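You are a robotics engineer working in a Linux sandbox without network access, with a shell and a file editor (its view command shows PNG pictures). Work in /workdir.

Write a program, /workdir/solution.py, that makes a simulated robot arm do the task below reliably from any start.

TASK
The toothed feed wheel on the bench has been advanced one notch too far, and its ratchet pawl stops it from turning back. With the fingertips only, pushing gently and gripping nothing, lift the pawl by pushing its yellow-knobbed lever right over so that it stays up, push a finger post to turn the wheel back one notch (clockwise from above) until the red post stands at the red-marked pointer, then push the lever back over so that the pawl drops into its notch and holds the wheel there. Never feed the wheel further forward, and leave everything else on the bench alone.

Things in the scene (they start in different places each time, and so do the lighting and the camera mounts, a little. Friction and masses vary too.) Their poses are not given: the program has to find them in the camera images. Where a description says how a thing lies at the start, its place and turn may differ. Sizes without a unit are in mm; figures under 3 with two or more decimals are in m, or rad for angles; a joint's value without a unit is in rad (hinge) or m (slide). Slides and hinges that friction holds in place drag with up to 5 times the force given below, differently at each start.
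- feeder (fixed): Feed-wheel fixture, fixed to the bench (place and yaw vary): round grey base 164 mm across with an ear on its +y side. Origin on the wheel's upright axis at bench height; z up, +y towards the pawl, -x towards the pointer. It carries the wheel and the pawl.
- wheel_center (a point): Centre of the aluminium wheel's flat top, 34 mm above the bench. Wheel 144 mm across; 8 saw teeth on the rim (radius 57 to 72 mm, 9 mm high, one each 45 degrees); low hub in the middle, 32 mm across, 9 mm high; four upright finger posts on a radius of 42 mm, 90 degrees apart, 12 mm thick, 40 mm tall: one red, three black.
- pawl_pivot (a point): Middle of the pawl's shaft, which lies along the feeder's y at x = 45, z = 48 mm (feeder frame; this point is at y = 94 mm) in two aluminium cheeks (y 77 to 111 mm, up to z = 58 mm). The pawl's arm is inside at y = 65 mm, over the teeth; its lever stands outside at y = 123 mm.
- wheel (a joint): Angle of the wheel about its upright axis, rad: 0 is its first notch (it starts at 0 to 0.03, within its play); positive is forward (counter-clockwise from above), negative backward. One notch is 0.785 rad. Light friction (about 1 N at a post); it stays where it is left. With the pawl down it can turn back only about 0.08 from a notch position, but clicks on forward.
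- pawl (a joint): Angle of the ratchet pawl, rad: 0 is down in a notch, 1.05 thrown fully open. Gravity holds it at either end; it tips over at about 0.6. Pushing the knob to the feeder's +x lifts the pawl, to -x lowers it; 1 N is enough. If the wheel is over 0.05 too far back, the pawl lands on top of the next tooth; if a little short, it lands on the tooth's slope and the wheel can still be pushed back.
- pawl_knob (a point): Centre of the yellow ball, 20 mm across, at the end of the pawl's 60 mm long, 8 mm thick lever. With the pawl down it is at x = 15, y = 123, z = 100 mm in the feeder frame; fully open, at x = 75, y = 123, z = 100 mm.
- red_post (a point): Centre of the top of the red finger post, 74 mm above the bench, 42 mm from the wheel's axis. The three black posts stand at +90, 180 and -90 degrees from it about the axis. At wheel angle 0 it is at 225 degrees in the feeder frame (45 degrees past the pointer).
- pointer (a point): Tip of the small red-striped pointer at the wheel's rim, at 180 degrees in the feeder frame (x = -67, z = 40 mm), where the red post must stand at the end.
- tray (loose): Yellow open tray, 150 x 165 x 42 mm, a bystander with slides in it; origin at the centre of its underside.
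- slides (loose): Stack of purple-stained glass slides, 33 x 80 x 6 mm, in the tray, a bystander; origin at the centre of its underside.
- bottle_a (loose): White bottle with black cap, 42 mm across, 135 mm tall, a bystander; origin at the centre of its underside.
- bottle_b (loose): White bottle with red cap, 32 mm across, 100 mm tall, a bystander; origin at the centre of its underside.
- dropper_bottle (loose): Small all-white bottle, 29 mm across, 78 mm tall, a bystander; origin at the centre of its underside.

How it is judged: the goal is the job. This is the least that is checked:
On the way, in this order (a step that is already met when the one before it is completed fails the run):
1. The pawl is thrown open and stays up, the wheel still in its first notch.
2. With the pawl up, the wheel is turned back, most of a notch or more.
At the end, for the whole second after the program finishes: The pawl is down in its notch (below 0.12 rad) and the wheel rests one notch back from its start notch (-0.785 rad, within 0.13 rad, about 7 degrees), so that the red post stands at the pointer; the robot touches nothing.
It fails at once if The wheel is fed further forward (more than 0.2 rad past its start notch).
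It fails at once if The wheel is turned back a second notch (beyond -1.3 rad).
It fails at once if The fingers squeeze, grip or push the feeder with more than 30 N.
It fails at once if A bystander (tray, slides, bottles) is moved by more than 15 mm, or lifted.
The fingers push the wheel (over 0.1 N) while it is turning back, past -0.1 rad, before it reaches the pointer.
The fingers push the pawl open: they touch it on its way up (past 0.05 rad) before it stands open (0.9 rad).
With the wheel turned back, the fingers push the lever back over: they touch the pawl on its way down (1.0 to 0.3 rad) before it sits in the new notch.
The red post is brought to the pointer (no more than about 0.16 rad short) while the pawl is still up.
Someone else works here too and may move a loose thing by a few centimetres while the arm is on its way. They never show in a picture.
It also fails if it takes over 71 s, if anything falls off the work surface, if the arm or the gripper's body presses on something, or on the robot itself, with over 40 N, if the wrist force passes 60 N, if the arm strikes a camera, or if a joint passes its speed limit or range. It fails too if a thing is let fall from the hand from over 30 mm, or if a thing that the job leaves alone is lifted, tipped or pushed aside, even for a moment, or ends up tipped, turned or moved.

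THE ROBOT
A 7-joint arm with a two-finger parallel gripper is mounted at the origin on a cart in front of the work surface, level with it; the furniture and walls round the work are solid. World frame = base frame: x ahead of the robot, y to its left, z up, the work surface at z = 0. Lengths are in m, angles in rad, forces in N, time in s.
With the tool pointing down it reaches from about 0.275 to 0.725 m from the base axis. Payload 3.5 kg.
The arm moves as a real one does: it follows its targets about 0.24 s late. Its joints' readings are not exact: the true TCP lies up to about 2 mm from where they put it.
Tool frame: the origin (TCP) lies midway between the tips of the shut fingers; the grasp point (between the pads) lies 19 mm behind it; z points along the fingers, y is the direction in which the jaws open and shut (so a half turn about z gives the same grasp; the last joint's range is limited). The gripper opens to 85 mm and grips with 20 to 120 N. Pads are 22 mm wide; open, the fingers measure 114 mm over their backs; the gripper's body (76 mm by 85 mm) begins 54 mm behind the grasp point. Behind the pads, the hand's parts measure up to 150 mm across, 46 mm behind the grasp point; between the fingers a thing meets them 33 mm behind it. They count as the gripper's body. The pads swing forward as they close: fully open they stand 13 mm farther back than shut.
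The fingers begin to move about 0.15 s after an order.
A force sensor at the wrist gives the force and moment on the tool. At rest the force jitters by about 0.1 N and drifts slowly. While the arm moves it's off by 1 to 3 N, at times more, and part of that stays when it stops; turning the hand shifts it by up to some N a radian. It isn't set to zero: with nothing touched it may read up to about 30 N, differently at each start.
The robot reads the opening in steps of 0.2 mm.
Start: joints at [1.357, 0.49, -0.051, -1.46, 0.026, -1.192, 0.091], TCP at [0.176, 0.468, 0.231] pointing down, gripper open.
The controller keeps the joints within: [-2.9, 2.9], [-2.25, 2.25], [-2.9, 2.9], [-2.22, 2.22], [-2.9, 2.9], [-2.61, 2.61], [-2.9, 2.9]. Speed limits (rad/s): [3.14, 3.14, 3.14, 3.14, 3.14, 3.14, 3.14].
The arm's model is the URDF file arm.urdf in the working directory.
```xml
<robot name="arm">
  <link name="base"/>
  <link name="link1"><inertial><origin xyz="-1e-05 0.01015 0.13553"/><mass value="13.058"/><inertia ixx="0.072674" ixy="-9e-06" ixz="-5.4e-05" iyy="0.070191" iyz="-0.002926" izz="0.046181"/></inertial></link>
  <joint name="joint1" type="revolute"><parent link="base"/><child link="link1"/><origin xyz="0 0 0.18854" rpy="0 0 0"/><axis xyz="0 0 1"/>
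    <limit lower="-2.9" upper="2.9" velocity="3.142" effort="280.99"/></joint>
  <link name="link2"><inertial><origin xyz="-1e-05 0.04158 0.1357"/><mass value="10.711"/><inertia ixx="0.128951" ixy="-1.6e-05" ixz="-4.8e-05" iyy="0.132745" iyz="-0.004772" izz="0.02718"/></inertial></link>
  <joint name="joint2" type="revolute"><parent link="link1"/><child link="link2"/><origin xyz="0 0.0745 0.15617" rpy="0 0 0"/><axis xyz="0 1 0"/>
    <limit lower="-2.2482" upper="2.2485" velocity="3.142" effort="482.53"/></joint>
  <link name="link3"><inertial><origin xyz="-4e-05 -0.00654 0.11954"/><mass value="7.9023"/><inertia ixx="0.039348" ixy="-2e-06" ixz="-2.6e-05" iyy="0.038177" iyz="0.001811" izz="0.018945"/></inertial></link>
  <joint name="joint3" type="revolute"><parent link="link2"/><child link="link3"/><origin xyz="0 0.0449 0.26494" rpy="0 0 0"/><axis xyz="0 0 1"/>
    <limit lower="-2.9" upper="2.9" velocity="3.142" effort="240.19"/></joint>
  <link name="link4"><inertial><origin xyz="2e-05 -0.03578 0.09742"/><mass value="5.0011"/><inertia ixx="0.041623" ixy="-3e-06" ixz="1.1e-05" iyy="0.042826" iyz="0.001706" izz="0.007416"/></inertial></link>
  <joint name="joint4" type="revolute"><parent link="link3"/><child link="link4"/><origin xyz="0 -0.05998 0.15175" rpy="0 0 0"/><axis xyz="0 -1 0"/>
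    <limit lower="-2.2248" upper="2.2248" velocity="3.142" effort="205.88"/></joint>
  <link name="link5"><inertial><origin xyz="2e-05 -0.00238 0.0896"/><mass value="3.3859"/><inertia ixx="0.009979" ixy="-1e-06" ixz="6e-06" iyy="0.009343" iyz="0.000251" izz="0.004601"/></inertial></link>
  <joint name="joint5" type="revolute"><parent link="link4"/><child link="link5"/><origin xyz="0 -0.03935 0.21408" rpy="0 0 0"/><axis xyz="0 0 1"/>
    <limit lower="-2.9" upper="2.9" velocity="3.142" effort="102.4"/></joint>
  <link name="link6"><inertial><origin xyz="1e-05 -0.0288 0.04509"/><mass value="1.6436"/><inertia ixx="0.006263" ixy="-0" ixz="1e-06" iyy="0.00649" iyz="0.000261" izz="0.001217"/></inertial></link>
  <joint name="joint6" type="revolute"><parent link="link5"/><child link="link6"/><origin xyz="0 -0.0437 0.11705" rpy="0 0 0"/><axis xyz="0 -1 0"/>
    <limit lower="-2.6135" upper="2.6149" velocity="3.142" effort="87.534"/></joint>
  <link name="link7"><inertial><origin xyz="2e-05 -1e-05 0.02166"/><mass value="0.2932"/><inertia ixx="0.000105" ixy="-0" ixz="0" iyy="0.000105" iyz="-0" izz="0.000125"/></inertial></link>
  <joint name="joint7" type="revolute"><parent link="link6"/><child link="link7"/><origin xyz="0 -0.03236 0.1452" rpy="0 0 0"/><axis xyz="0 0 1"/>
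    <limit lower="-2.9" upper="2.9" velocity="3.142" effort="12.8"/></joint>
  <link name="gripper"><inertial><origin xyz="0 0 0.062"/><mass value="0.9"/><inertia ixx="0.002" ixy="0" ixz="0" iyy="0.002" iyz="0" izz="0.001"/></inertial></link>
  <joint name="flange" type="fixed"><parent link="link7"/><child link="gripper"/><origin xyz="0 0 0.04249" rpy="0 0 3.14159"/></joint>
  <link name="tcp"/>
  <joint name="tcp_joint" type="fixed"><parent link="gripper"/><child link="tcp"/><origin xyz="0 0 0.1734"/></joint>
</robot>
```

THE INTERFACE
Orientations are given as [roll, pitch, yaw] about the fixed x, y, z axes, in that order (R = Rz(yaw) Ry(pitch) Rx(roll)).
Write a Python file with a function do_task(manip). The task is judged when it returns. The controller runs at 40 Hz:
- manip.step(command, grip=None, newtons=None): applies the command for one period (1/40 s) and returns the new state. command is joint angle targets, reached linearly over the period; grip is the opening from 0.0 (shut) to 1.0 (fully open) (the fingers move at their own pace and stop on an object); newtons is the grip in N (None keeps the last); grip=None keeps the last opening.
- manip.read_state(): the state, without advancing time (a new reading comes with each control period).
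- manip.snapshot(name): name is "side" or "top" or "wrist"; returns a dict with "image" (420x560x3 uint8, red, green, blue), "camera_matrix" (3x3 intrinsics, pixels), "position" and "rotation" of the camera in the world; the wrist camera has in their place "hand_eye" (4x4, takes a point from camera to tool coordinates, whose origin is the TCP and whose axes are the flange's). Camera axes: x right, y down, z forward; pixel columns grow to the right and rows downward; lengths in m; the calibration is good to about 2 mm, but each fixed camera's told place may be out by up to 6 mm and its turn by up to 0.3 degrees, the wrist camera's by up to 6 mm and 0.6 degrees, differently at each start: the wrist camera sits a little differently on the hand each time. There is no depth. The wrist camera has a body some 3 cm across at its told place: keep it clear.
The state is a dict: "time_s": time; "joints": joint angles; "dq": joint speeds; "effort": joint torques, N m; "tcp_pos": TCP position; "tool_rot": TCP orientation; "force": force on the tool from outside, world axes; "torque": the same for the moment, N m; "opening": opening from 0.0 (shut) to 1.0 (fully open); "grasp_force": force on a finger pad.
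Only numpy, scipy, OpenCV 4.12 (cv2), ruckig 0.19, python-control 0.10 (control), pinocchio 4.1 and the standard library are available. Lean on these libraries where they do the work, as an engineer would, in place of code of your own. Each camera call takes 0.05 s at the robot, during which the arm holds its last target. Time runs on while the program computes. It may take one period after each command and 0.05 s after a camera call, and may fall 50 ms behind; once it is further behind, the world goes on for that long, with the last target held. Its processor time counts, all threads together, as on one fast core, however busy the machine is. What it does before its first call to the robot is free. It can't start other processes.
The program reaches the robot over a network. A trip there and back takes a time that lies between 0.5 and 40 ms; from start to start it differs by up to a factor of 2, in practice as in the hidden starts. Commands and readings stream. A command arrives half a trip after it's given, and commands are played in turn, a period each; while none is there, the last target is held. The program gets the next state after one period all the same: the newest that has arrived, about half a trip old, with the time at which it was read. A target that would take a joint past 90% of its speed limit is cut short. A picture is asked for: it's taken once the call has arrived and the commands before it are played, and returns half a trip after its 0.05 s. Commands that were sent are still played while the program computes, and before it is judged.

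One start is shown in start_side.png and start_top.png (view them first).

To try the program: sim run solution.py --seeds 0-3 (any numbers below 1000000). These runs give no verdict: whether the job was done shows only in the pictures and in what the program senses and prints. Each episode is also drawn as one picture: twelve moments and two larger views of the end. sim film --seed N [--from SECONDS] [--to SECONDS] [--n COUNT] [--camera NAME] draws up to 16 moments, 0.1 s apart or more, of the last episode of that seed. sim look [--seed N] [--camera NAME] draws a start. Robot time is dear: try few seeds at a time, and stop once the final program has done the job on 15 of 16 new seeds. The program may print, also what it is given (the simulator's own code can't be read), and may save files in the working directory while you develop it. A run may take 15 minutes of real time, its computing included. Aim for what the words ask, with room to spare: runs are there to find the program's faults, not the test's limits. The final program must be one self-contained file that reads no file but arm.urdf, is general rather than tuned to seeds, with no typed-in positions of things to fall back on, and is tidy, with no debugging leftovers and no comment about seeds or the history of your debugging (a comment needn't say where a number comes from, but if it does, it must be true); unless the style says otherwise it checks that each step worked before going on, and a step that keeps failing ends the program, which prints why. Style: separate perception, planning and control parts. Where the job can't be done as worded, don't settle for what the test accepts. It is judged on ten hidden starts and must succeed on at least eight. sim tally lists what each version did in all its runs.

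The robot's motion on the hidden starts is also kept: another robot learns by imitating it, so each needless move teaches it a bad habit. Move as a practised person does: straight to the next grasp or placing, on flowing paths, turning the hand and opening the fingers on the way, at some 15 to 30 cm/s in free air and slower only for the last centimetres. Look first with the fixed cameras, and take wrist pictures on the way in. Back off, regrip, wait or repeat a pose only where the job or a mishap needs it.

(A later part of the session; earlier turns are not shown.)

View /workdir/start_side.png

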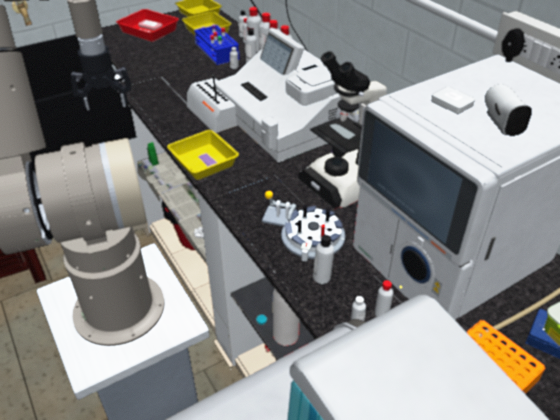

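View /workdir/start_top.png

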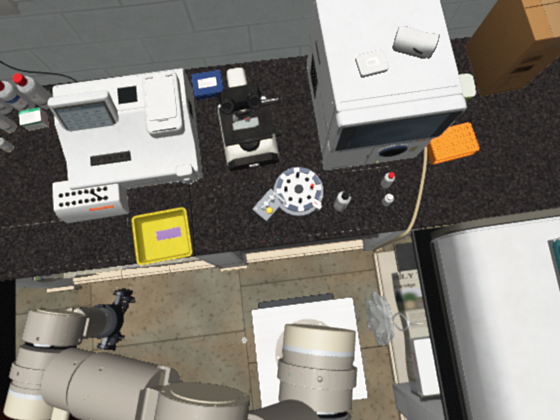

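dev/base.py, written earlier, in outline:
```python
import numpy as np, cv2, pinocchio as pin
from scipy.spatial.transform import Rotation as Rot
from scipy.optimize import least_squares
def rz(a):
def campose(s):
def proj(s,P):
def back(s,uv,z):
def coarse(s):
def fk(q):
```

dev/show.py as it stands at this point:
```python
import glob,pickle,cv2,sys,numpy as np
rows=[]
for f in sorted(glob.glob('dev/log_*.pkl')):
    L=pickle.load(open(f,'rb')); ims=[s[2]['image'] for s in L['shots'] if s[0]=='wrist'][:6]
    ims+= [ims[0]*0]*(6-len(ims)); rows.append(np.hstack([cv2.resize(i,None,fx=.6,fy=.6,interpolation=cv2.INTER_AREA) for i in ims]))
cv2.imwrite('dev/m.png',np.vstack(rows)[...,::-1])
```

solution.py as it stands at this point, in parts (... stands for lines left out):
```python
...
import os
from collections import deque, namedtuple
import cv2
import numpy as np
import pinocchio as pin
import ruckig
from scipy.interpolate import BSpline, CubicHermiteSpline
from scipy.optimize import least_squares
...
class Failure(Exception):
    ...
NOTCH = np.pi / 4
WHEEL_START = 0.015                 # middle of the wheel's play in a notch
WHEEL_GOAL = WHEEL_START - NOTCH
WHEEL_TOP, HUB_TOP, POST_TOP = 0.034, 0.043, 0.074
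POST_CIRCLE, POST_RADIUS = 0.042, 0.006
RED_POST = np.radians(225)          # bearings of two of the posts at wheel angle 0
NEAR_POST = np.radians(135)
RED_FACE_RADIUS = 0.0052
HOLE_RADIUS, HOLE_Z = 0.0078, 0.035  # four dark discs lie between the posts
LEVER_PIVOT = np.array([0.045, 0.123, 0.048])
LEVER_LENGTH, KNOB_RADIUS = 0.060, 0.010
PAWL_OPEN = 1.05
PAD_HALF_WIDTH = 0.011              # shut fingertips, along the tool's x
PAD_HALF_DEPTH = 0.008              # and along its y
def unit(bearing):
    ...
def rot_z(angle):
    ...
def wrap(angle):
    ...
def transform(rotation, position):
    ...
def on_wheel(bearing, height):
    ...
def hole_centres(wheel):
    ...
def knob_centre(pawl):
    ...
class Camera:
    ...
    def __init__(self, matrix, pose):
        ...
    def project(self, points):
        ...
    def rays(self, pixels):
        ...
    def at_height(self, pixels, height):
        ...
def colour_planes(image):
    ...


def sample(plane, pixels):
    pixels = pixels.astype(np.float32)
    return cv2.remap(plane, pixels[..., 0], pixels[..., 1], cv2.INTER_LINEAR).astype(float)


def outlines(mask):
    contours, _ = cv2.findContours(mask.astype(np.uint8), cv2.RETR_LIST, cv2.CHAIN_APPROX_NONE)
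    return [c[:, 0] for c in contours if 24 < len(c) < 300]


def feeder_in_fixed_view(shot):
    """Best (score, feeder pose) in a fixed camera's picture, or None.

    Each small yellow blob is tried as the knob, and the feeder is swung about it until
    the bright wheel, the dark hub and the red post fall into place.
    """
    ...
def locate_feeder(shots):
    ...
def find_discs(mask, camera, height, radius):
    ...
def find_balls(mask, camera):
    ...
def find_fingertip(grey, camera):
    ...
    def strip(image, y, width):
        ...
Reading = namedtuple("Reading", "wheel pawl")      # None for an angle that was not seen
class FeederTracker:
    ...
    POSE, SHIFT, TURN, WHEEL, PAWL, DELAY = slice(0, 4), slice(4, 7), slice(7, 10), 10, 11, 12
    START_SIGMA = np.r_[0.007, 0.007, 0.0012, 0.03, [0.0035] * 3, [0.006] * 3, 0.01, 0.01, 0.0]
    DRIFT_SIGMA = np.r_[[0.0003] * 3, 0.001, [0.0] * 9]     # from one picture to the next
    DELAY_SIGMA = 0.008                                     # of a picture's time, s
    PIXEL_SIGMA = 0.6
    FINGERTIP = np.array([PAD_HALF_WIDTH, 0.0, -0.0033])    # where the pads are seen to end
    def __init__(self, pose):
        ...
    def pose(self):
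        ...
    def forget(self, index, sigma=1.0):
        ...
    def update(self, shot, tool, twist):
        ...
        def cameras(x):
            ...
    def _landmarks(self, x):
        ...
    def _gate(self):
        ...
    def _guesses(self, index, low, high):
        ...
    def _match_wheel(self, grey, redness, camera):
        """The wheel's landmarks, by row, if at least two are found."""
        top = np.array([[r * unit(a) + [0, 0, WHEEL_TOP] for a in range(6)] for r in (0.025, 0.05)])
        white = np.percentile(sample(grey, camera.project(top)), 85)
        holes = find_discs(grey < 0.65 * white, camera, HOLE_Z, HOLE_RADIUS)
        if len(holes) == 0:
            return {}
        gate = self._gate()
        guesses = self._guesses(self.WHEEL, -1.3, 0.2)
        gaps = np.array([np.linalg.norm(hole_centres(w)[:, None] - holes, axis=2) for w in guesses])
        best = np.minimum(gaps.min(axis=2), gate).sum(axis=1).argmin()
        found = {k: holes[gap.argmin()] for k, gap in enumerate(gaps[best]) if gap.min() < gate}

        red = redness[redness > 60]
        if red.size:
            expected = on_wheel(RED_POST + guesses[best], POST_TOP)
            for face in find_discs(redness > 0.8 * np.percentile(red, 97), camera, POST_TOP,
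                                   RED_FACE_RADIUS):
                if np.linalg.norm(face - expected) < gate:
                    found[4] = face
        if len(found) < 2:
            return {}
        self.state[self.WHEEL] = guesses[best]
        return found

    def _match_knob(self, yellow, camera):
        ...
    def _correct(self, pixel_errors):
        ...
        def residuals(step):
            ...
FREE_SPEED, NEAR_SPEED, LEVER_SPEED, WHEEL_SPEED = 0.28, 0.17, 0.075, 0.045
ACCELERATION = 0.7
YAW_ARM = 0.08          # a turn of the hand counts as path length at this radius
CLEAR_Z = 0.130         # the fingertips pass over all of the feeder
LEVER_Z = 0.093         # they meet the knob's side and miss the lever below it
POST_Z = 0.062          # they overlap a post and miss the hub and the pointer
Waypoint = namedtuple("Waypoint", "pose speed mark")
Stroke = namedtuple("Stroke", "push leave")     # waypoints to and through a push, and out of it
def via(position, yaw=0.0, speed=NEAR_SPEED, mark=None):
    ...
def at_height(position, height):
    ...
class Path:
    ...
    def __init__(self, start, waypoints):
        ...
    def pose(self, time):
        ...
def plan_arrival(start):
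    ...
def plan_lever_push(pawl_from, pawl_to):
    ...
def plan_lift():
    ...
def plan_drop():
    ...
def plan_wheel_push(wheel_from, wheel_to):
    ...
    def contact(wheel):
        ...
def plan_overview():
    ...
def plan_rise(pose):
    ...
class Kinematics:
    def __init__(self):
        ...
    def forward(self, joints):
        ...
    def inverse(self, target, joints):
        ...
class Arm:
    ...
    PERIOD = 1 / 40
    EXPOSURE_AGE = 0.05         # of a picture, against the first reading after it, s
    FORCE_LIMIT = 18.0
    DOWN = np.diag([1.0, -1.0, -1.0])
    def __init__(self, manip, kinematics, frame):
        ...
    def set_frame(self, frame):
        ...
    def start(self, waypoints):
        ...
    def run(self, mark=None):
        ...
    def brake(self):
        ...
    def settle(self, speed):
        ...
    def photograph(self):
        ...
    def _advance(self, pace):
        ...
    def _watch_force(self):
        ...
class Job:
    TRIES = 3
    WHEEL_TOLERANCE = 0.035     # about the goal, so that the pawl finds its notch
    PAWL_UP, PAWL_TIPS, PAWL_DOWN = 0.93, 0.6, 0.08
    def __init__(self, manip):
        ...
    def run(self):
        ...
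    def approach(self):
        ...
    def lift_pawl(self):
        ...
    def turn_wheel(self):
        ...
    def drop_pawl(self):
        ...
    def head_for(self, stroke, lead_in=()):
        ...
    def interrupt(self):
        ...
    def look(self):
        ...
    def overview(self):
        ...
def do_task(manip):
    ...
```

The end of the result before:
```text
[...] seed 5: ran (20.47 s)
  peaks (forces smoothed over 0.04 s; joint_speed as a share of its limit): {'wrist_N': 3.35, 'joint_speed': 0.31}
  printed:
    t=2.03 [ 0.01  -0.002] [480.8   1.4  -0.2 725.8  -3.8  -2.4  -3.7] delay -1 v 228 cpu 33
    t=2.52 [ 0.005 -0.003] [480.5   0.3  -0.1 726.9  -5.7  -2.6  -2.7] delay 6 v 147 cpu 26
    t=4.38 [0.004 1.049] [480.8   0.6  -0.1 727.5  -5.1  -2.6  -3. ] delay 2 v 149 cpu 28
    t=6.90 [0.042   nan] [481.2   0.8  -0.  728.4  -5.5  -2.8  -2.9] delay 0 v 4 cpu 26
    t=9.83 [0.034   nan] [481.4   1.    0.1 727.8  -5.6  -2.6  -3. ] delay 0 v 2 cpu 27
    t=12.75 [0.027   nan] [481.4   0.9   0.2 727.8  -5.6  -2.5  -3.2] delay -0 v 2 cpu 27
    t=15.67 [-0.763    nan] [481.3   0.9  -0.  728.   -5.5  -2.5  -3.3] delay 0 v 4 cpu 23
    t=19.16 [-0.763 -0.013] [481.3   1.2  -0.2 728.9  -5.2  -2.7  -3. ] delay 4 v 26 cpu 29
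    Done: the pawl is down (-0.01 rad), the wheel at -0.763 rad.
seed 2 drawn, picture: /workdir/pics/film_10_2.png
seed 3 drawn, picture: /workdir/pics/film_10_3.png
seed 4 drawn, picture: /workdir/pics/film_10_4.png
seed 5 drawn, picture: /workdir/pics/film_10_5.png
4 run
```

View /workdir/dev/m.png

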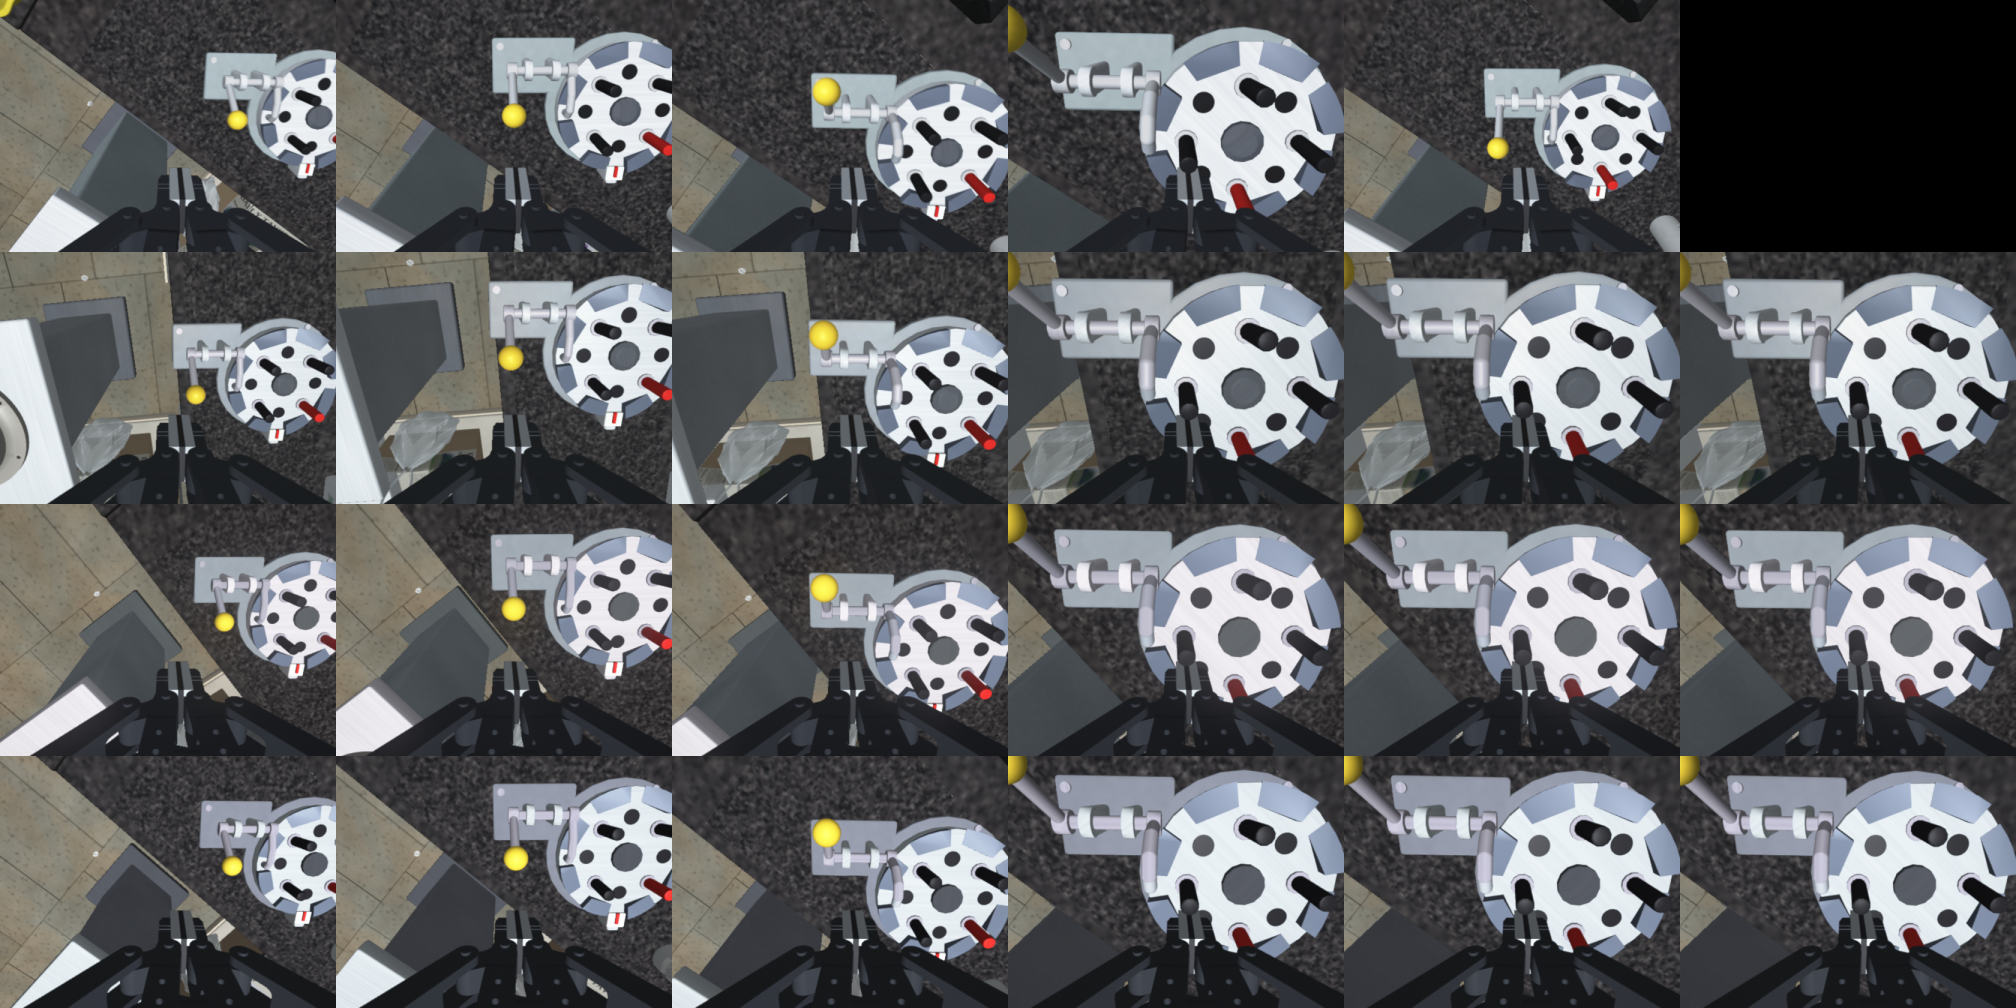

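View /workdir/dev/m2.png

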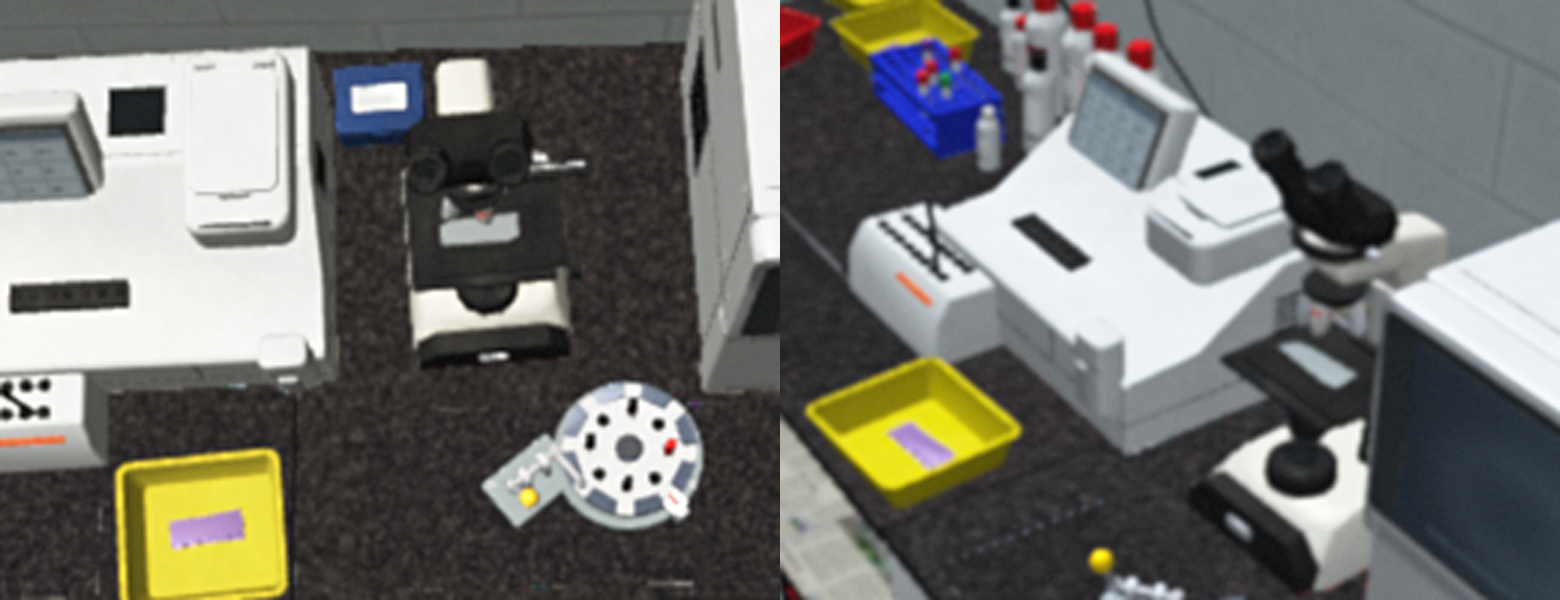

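```bash
cd /workdir; cat > dev/replay.py <<'E'
import glob,pickle,sys; sys.path.insert(0,'.')
import solution; from solution import *
np.set_printoptions(precision=3,suppress=True,linewidth=170)
V=len(sys.argv)>2
fd=find_discs
def f(m,c,h,r):
    o=fd(m,c,h,r)
    if V: print('     discs',h,[(round(np.hypot(*p[:2])*1e3,1),round(np.degrees(np.arctan2(p[1],p[0])))) for p in o])
    return o
solution.find_discs=f
for fn in sorted(glob.glob(sys.argv[1])):
    L=pickle.load(open(fn,'rb')); print(fn)
    tr=FeederTracker(locate_feeder([s[2] for s in L['shots'][:2]])); print(tr.pose*1e3)
    for i,(s,(tool,tw,r,x)) in enumerate(zip([s for s in L['shots'] if s[0]=='wrist'],L['looks'])):
        if i>=2: tr.forget(11)
        if i>=3: tr.forget(10)
        print(np.array(tr.update(s[2],tool,tw),float),np.array(r,float),(tr.state[:7]*1e3).round(1))
E
python dev/replay.py 'dev/log_*' v | sed 's/np.float64//g'
python - <<'E'
import glob,pickle,sys; sys.path.insert(0,'dev')
from base import *
L=pickle.load(open(sorted(glob.glob('dev/log_*.pkl'))[0],'rb')); top,side=L['shots'][0][2],L['shots'][1][2]
def tri(n,a,b):
    a=(100+a[0]/3,40+a[1]/3); b=(160+(b[0]-780)/3,20+b[1]/3)
    s=least_squares(lambda P:np.r_[proj(top,P)-a,proj(side,P)-b],[.6,.1,.2]); print(n,s.x.round(3),np.abs(s.fun).max().round(1))
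tri('eyepiece L',(428,170),(1272,146)); tri('eyepiece R',(510,165),(1328,178)); tri('stage corner',(415,287),(1225,358)); tri('knob of left analyser',(282,348),(1098,330));tri('base corner',(420,362),(1192,497))
E
```

```text
dev/log_1799218111876411011.pkl
[507.328 -36.372   0.    660.907]
     discs 0.035 [((40.3), 103), ((32.9), -3)]
     discs 0.074 []
[ 0.013 -0.001] [ 0.013 -0.001] [503.1 -44.2  -0.1 665.2   2.9  -1.4  -0.5]
     discs 0.035 [((39.9), -136), ((43.5), 90), ((40.2), -88), ((41.1), -42), ((42.4), 3), ((130.7), 70)]
     discs 0.074 []
[ 0.013 -0.001] [ 0.013 -0.001] [502.7 -42.6  -0.2 667.8   2.9  -1.3  -0.9]
     discs 0.035 [((42.8), -178), ((43.2), -90), ((40.9), -1)]
     discs 0.074 [((42.8), -134)]
[0.013 1.045] [0.013 1.045] [502.8 -42.7  -0.4 667.1   3.6  -1.1  -1.7]
     discs 0.035 [((42.4), -179), ((42.2), -134), ((42.3), -89), ((41.8), 46)]
     discs 0.074 []
[-0.77   nan] [-0.77   nan] [502.9 -42.8  -0.3 667.2   3.5  -1.1  -1.6]
     discs 0.035 [((41.3), -135), ((42.6), 45)]
     discs 0.074 [((41.3), 179)]
[-0.779 -0.004] [-0.779 -0.004] [502.7 -42.5  -0.4 668.4   3.7  -1.4  -1.2]
dev/log_1799218116433768758.pkl
[ 478.513   43.125   -0.    1485.907]
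     discs 0.035 [((36.4), -130), ((44.2), 82), ((40.4), -81), ((44.9), -36), ((48.2), 3)]
     discs 0.074 [((36.2), -130)]
[ 0.006 -0.003] [ 0.006 -0.003] [ 477.9   48.4   -0.1 1491.2    0.1   -1.2   -0.3]
     discs 0.035 [((40.7), -134), ((42.7), 88), ((41.4), -88), ((42.5), -43), ((43.7), 1)]
     discs 0.074 []
[ 0.004 -0.003] [ 0.004 -0.003] [ 477.5   50.1   -0.1 1491.2   -0.4   -1.4    0.2]
     discs 0.035 [((43.4), -178), ((44.2), -135), ((42.0), 137), ((43.7), -91), ((42.6), -48), ((41.2), -2)]
     discs 0.074 [((44.3), -134)]
[0.003 1.05 ] [0.003 1.05 ] [ 477.6   49.7    0.3 1491.1   -0.9   -1.5    1. ]
     discs 0.035 [((42.5), -179), ((42.2), -134), ((41.9), 92), ((42.7), -90), ((41.9), 46)]
     discs 0.074 []
[0.017   nan] [0.017   nan] [ 477.8   49.2    0.5 1488.9   -0.9   -1.7    1.7]
     discs 0.035 [((41.7), -180), ((41.5), -134), ((42.1), -90), ((42.2), 89), ((42.3), 45)]
     discs 0.074 []
[-0.004    nan] [-0.004    nan] [ 477.9   50.     0.4 1489.    -0.8   -1.8    2. ]
     discs 0.035 [((41.9), -180), ((41.8), -135), ((42.0), -90), ((42.0), 90), ((41.9), 46)]
     discs 0.074 []
[0.001   nan] [0.001   nan] [ 477.9   50.1    0.1 1489.2   -0.4   -1.8    2.3]
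     discs 0.035 [((41.9), -180), ((41.8), -135), ((42.1), -90), ((42.0), 91), ((42.0), 46)]
     discs 0.074 []
[0.008   nan] [0.008   nan] [ 477.9   50.    -0.2 1489.7   -0.1   -1.8    2.7]
dev/log_1799218117830441290.pkl
[472.345  64.228   0.    915.907]
     discs 0.035 [((43.2), 86), ((46.4), 45), ((43.4), -37), ((45.9), 4)]
     discs 0.074 []
[0.018 0.001] [0.018 0.001] [476.5  66.6  -0.6 933.6  -1.6  -1.4  -4.8]
     discs 0.035 [((42.2), -134), ((41.8), 91), ((41.8), -89), ((41.8), -44), ((41.7), 1)]
     discs 0.074 [((41.5), -134)]
[ 0.017 -0.   ] [ 0.017 -0.   ] [477.   66.3  -0.8 933.6  -1.1  -1.3  -5.8]
     discs 0.035 [((43.5), -177), ((42.2), 138), ((43.7), -91), ((42.4), -47), ((41.0), -1)]
     discs 0.074 [((44.2), -133)]
[0.016 1.052] [0.016 1.052] [477.   66.   -0.5 933.2  -1.7  -1.2  -5.3]
     discs 0.035 [((42.4), -179), ((42.4), -134), ((42.5), -90), ((41.8), 91), ((42.0), -45), ((41.8), 46), ((41.9), 2)]
     discs 0.074 []
[0.018   nan] [0.018   nan] [476.8  66.   -0.4 931.3  -1.8  -1.   -5.4]
     discs 0.035 [((42.0), -179), ((42.1), -135), ((42.4), -90), ((41.8), 89), ((42.1), -45), ((41.8), 45), ((41.9), 0)]
     discs 0.074 []
[0.002   nan] [0.002   nan] [477.   66.   -0.4 931.3  -1.8  -0.9  -5.7]
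     discs 0.035 [((42.1), -135), ((42.3), -90), ((42.1), 91), ((42.0), -45), ((41.9), 45), ((41.7), 0)]
     discs 0.074 []
[0.007   nan] [0.007   nan] [477.   65.9  -0.2 931.2  -1.8  -0.9  -5.6]
     discs 0.035 [((41.7), -180), ((41.9), -135), ((42.1), -90), ((42.1), -45), ((42.0), 45), ((41.9), 0)]
     discs 0.074 []
[0.003   nan] [0.003   nan] [477.4  66.3  -0.3 931.3  -1.2  -0.8  -5.7]
dev/log_1799218124413565634.pkl
[479.779   2.883   0.    713.407]
     discs 0.035 [((41.6), -134), ((41.8), 91), ((42.0), 46), ((41.6), 1)]
     discs 0.074 []
[ 0.01  -0.002] [ 0.01  -0.002] [480.8   1.4  -0.2 725.8  -3.8  -2.4  -3.7]
     discs 0.035 [((41.6), 135), ((43.4), -134), ((41.2), 90), ((43.2), -90), ((42.8), -46), ((42.3), -1)]
     discs 0.074 []
[ 0.005 -0.003] [ 0.005 -0.003] [480.5   0.3  -0.1 726.9  -5.7  -2.6  -2.7]
     discs 0.035 [((41.6), 180), ((41.9), 135), ((41.7), -90), ((41.9), -44), ((44.0), 46), ((42.2), 0)]
     discs 0.074 [((41.4), -135)]
[0.004 1.049] [0.004 1.049] [480.8   0.6  -0.1 727.5  -5.1  -2.6  -3. ]
     discs 0.035 [((42.1), -177), ((41.9), -132), ((41.7), 92), ((42.5), -87), ((42.0), 47), ((42.3), -42), ((42.5), 2)]
     discs 0.074 []
[0.042   nan] [0.042   nan] [481.2   0.8  -0.  728.4  -5.5  -2.8  -2.9]
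     discs 0.035 [((41.9), -178), ((41.7), -133), ((41.9), 91), ((42.4), -88), ((41.9), 47), ((41.8), -43), ((42.3), 3)]
     discs 0.074 []
[0.034   nan] [0.034   nan] [481.4   1.    0.1 727.8  -5.6  -2.6  -3. ]
     discs 0.035 [((42.0), -178), ((41.8), -133), ((41.8), 91), ((42.3), -89), ((41.8), 47), ((41.8), -43), ((41.7), 2)]
     discs 0.074 []
[0.027   nan] [0.027   nan] [481.4   0.9   0.2 727.8  -5.6  -2.5  -3.2]
     discs 0.035 [((41.7), -134), ((42.2), 91), ((42.2), -89), ((41.9), 46), ((41.8), -44), ((41.6), 1)]
     discs 0.074 []
[-0.763    nan] [-0.763    nan] [481.3   0.9  -0.  728.   -5.5  -2.5  -3.3]
     discs 0.035 [((40.8), -179), ((41.1), -134), ((41.7), -88), ((42.6), 46)]
     discs 0.074 [((41.2), -180)]
[-0.763 -0.013] [-0.763 -0.013] [481.3   1.2  -0.2 728.9  -5.2  -2.7  -3. ]
eyepiece L [0.653 0.135 0.4  ] 0.8
eyepiece R [0.657 0.067 0.4  ] 0.3
stage corner [0.637 0.169 0.182] 0.6
knob of left analyser [0.585 0.305 0.157] 0.9
base corner [0.611 0.181 0.025] 0.5
```

```bash
cd /workdir; python - <<'E'
import glob,pickle,sys; sys.path[:0]=['.','dev']
import solution; from solution import *
out=[]
fd=find_discs
def f(m,c,h,r):
    o=fd(m,c,h,r)
    if h<.05:
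        im=cv2.cvtColor(m.astype(np.uint8)*255,cv2.COLOR_GRAY2BGR)
        for p in o: cv2.circle(im,tuple(c.project(p).round().astype(int)),3,(0,0,255),-1)
        out.append(im)
    return o
solution.find_discs=f
L=pickle.load(open(sorted(glob.glob('dev/log_*'))[2],'rb'))
tr=FeederTracker(locate_feeder([s[2] for s in L['shots'][:2]]))
S=[s for s in L['shots'] if s[0]=='wrist']
for i,(s,(tool,tw,r,x)) in enumerate(zip(S[:4],L['looks'])):
    if i>=2: tr.forget(11)
    if i>=3: tr.forget(10)
    tr.update(s[2],tool,tw)
cv2.imwrite('dev/m.png',cv2.resize(np.hstack([out[3],S[3][2]['image'][...,::-1]]),None,fx=1.6,fy=1.6))
E
```

View /workdir/dev/m.png

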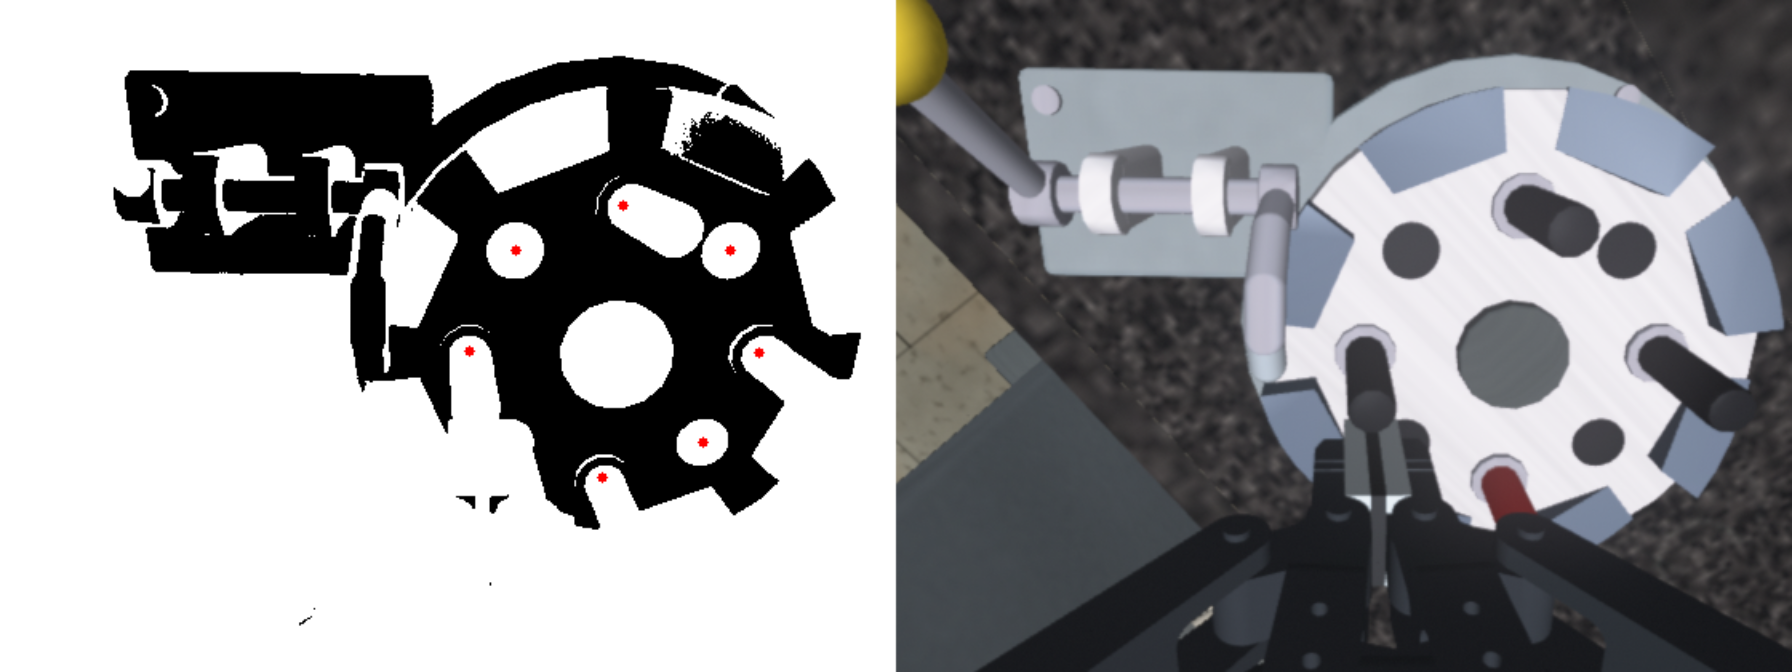

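```bash
cd /workdir; python - <<'E'
s=open('solution.py').read()
def rep(a,b):
    global s
    assert s.count(a)==1,a
    s=s.replace(a,b)
rep('''def outlines(mask):
    contours, _ = cv2.findContours(mask.astype(np.uint8), cv2.RETR_LIST, cv2.CHAIN_APPROX_NONE)
    return [c[:, 0] for c in contours if 24 < len(c) < 300]
''','''def outlines(mask):
    """Outlines of the compact blobs; a thin crescent would fit a circle, but is no disc."""
    contours, _ = cv2.findContours(mask.astype(np.uint8), cv2.RETR_LIST, cv2.CHAIN_APPROX_NONE)
    return [c[:, 0] for c in contours
            if 24 < len(c) < 300 and 4 * np.pi * cv2.contourArea(c) > 0.7 * cv2.arcLength(c, True) ** 2]
''')
rep("0.65 * white","0.6 * white")
open('solution.py','w').write(s)
E
mv dev/log_* dev/old/; python dev/replay.py 'dev/old/log_*' v | sed 's/np.float64//g' | awk '/discs/{printf "%s ",$0; next}{print}' | sed 's/  */ /g;s/[()]//g'
```

```text
dev/old/log_1799217981676737919.pkl
[465.12 -24.501 0. 713.407]
 discs 0.035 [44.2, 88, 44.7, 6] discs 0.074 [] [0.019 0.001] [0.019 0.001] [468.2 -23.4 -0.5 735.2 3.7 -3.6 -1.6]
 discs 0.035 [43.2, 90, 41.0, -88, 42.7, 2] discs 0.074 [] [0.019 0.001] [0.019 0.001] [467.8 -22.1 -0.5 736.2 3.3 -3.6 -1.2]
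 discs 0.035 [43.5, -178, 43.2, -90, 41.3, 93, 41.2, 0] discs 0.074 [43.9, -134] [0.019 1.056] [0.019 1.056] [467.2 -22.8 -0.1 733.7 2.4 -3.7 0.3]
 discs 0.035 [42.5, -134, 41.6, 45] discs 0.074 [] [-0.775 nan] [-0.775 nan] [467.3 -23.2 -0. 733.1 2.4 -3.8 0.5]
 discs 0.035 [41.1, -134, 42.7, 46] discs 0.074 [41.3, 180] [-0.775 0.003] [-0.775 0.003] [467.2 -22.9 -0.1 733.9 2.6 -4. 0.9]
dev/old/log_1799217983507531413.pkl
[ 478.801 64.261 0. 1155.907]
 discs 0.035 [41.4, 87, 42.1, -84, 44.7, 1] discs 0.074 [] [ 0.011 -0.002] [ 0.011 -0.002] [ 481.7 65.7 -0.3 1174.6 2.2 2.8 -0.7]
 discs 0.035 [43.2, 89, 40.8, -88, 42.9, 2] discs 0.074 [40.4, -135] [ 0.009 -0.002] [ 0.009 -0.002] [ 481.1 67. -0.3 1173.9 2. 2.9 -0.6]
 discs 0.035 [42.3, -179, 42.3, -90, 42.0, 91, 41.9, 0] discs 0.074 [42.5, -135] [0.008 nan] [0.008 nan] [ 480.9 66.4 -0.1 1172.7 1.5 2.8 -0.2]
 discs 0.035 [41.9, -180, 41.9, -90, 42.3, 90, 42.2, 1] discs 0.074 [41.9, -135] [0.006 1.055] [0.007 1.055] [ 480.8 66.7 -0.1 1174.3 1.5 2.8 -0. ]
 discs 0.035 [42.6, -135, 41.5, 45, 42.0, -46] discs 0.074 [] [-0.782 nan] [-0.782 nan] [ 480.9 66.2 0.1 1174.1 1.6 2.7 0.3]
 discs 0.035 [42.0, -135, 42.1, 45] discs 0.074 [41.7, 180] [-0.786 0.001] [-0.786 0.001] [ 481. 66.3 0.1 1173.9 1.7 2.7 0.2]
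dev/old/log_1799218111876411011.pkl
[507.328 -36.372 0. 660.907]
 discs 0.035 [40.4, 103, 32.8, -3] discs 0.074 [] [ 0.013 -0.001] [ 0.013 -0.001] [503.1 -44.2 -0.1 664.6 2.9 -1.5 -0.6]
 discs 0.035 [43.5, 90, 40.2, -88, 42.5, 3] discs 0.074 [] [ 0.014 -0.001] [ 0.013 -0.001] [502.7 -42.6 -0.2 667.9 2.9 -1.4 -0.9]
 discs 0.035 [42.8, -178, 43.2, -91, 40.8, -1] discs 0.074 [42.8, -134] [0.013 1.045] [0.013 1.045] [502.8 -42.7 -0.4 667.1 3.6 -1.1 -1.7]
 discs 0.035 [42.2, -134, 41.8, 46] discs 0.074 [] [-0.77 nan] [-0.77 nan] [502.8 -42.8 -0.3 667.2 3.5 -1.2 -1.6]
 discs 0.035 [41.3, -134, 42.5, 45] discs 0.074 [41.2, 179] [-0.778 -0.004] [-0.779 -0.004] [502.7 -42.5 -0.4 668.4 3.7 -1.4 -1.1]
dev/old/log_1799218116433768758.pkl
[ 478.513 43.125 -0. 1485.907]
 discs 0.035 [44.3, 82, 40.4, -81, 48.3, 3] discs 0.074 [36.2, -130] [ 0.006 -0.003] [ 0.006 -0.003] [ 477.9 48.4 -0.1 1491.2 0.1 -1.2 -0.3]
 discs 0.035 [42.6, 88, 41.4, -88, 43.7, 1] discs 0.074 [] [ 0.004 -0.003] [ 0.004 -0.003] [ 477.5 50.1 -0.1 1491.2 -0.5 -1.4 0.2]
 discs 0.035 [43.4, -178, 43.7, -91, 41.1, -2] discs 0.074 [44.3, -134] [0.003 1.051] [0.003 1.05 ] [ 477.6 49.7 0.3 1491.3 -0.9 -1.5 0.9]
 discs 0.035 [42.3, -134, 41.8, 46] discs 0.074 [] [-0.773 nan] [0.017 nan] [ 477.7 49.6 0.3 1491. -1. -1.6 1.1]
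 discs 0.035 [42.0, -135, 42.0, 45] discs 0.074 [] [-0.781 nan] [-0.004 nan] [ 477.7 50. 0.2 1491.1 -0.6 -1.6 1.3]
 discs 0.035 [42.1, -135, 41.9, 45] discs 0.074 [] [-0.78 nan] [0.001 nan] [ 477.8 50.2 0. 1491. -0.3 -1.7 1.6]
 discs 0.035 [42.0, -135, 42.0, 45] discs 0.074 [] [-0.782 nan] [0.008 nan] [ 477.8 50.3 -0.2 1491. -0.1 -1.7 1.9]
dev/old/log_1799218117830441290.pkl
[472.345 64.228 0. 915.907]
 discs 0.035 [43.1, 86, 45.9, 4] discs 0.074 [] [0.018 0.001] [0.018 0.001] [476.5 66.6 -0.6 933.6 -1.6 -1.4 -4.9]
 discs 0.035 [41.8, 91, 41.8, -89, 41.7, 1] discs 0.074 [41.5, -134] [0.017 0. ] [ 0.017 -0. ] [477. 66.3 -0.8 933.4 -1.1 -1.3 -5.8]
 discs 0.035 [43.4, -177, 43.7, -91, 41.1, -1] discs 0.074 [44.2, -133] [0.016 1.052] [0.016 1.052] [477. 66. -0.5 933. -1.7 -1.2 -5.3]
 discs 0.035 [42.4, -134, 42.0, -45, 41.8, 46] discs 0.074 [] [-0.774 nan] [0.018 nan] [476.9 65.7 -0.4 932.1 -1.7 -1.3 -5.1]
 discs 0.035 [42.1, -135, 42.0, -45, 42.0, 45] discs 0.074 [] [-0.781 nan] [0.002 nan] [477.2 66.1 -0.5 931.9 -1.3 -1.3 -5.1]
 discs 0.035 [42.0, -135, 42.0, -45, 42.0, 45] discs 0.074 [] [-0.781 nan] [0.007 nan] [477.4 66.4 -0.7 931.7 -1. -1.3 -4.9]
 discs 0.035 [42.0, -135, 42.0, -45, 42.1, 45] discs 0.074 [] [-0.782 nan] [0.003 nan] [477.5 66.5 -0.8 931.6 -0.9 -1.3 -4.9]
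dev/old/log_1799218124413565634.pkl
[479.779 2.883 0. 713.407]
 discs 0.035 [41.8, 91, 41.6, 1] discs 0.074 [] [ 0.009 -0.002] [ 0.01 -0.002] [480.8 1.4 -0.2 725.5 -3.9 -2.4 -3.6]
 discs 0.035 [41.3, 90, 43.2, -90, 42.4, -1] discs 0.074 [] [ 0.005 -0.003] [ 0.005 -0.003] [480.4 0.2 -0.1 726.2 -5.7 -2.6 -2.6]
 discs 0.035 [41.5, 180, 41.7, -89, 42.3, 0] discs 0.074 [41.3, -135] [0.004 1.048] [0.004 1.049] [480.7 0.6 -0.1 726.9 -5.1 -2.6 -3. ]
 discs 0.035 [41.9, -132, 42.0, 47, 42.3, -42] discs 0.074 [] [-0.744 nan] [0.042 nan] [481.1 0.7 -0.2 728.9 -5.2 -2.7 -3.1]
 discs 0.035 [41.9, -133, 42.0, 47, 42.0, -43] discs 0.074 [] [-0.752 nan] [0.034 nan] [481.2 0.7 -0.2 729.1 -5.2 -2.7 -3.1]
 discs 0.035 [42.0, -133, 42.0, 47, 42.0, -43] discs 0.074 [] [-0.756 nan] [0.027 nan] [481.2 0.7 -0.2 729.1 -5.2 -2.7 -3.1]
 discs 0.035 [42.0, -134, 42.0, 46, 42.0, -44] discs 0.074 [] [-0.764 nan] [-0.763 nan] [481.3 0.7 -0.2 729.1 -5.2 -2.7 -3.2]
 discs 0.035 [41.6, -134, 42.3, 46] discs 0.074 [41.6, -179] [-0.764 -0.006] [-0.763 -0.013] [481.2 1. -0.3 730.1 -5. -2.8 -3. ]
```

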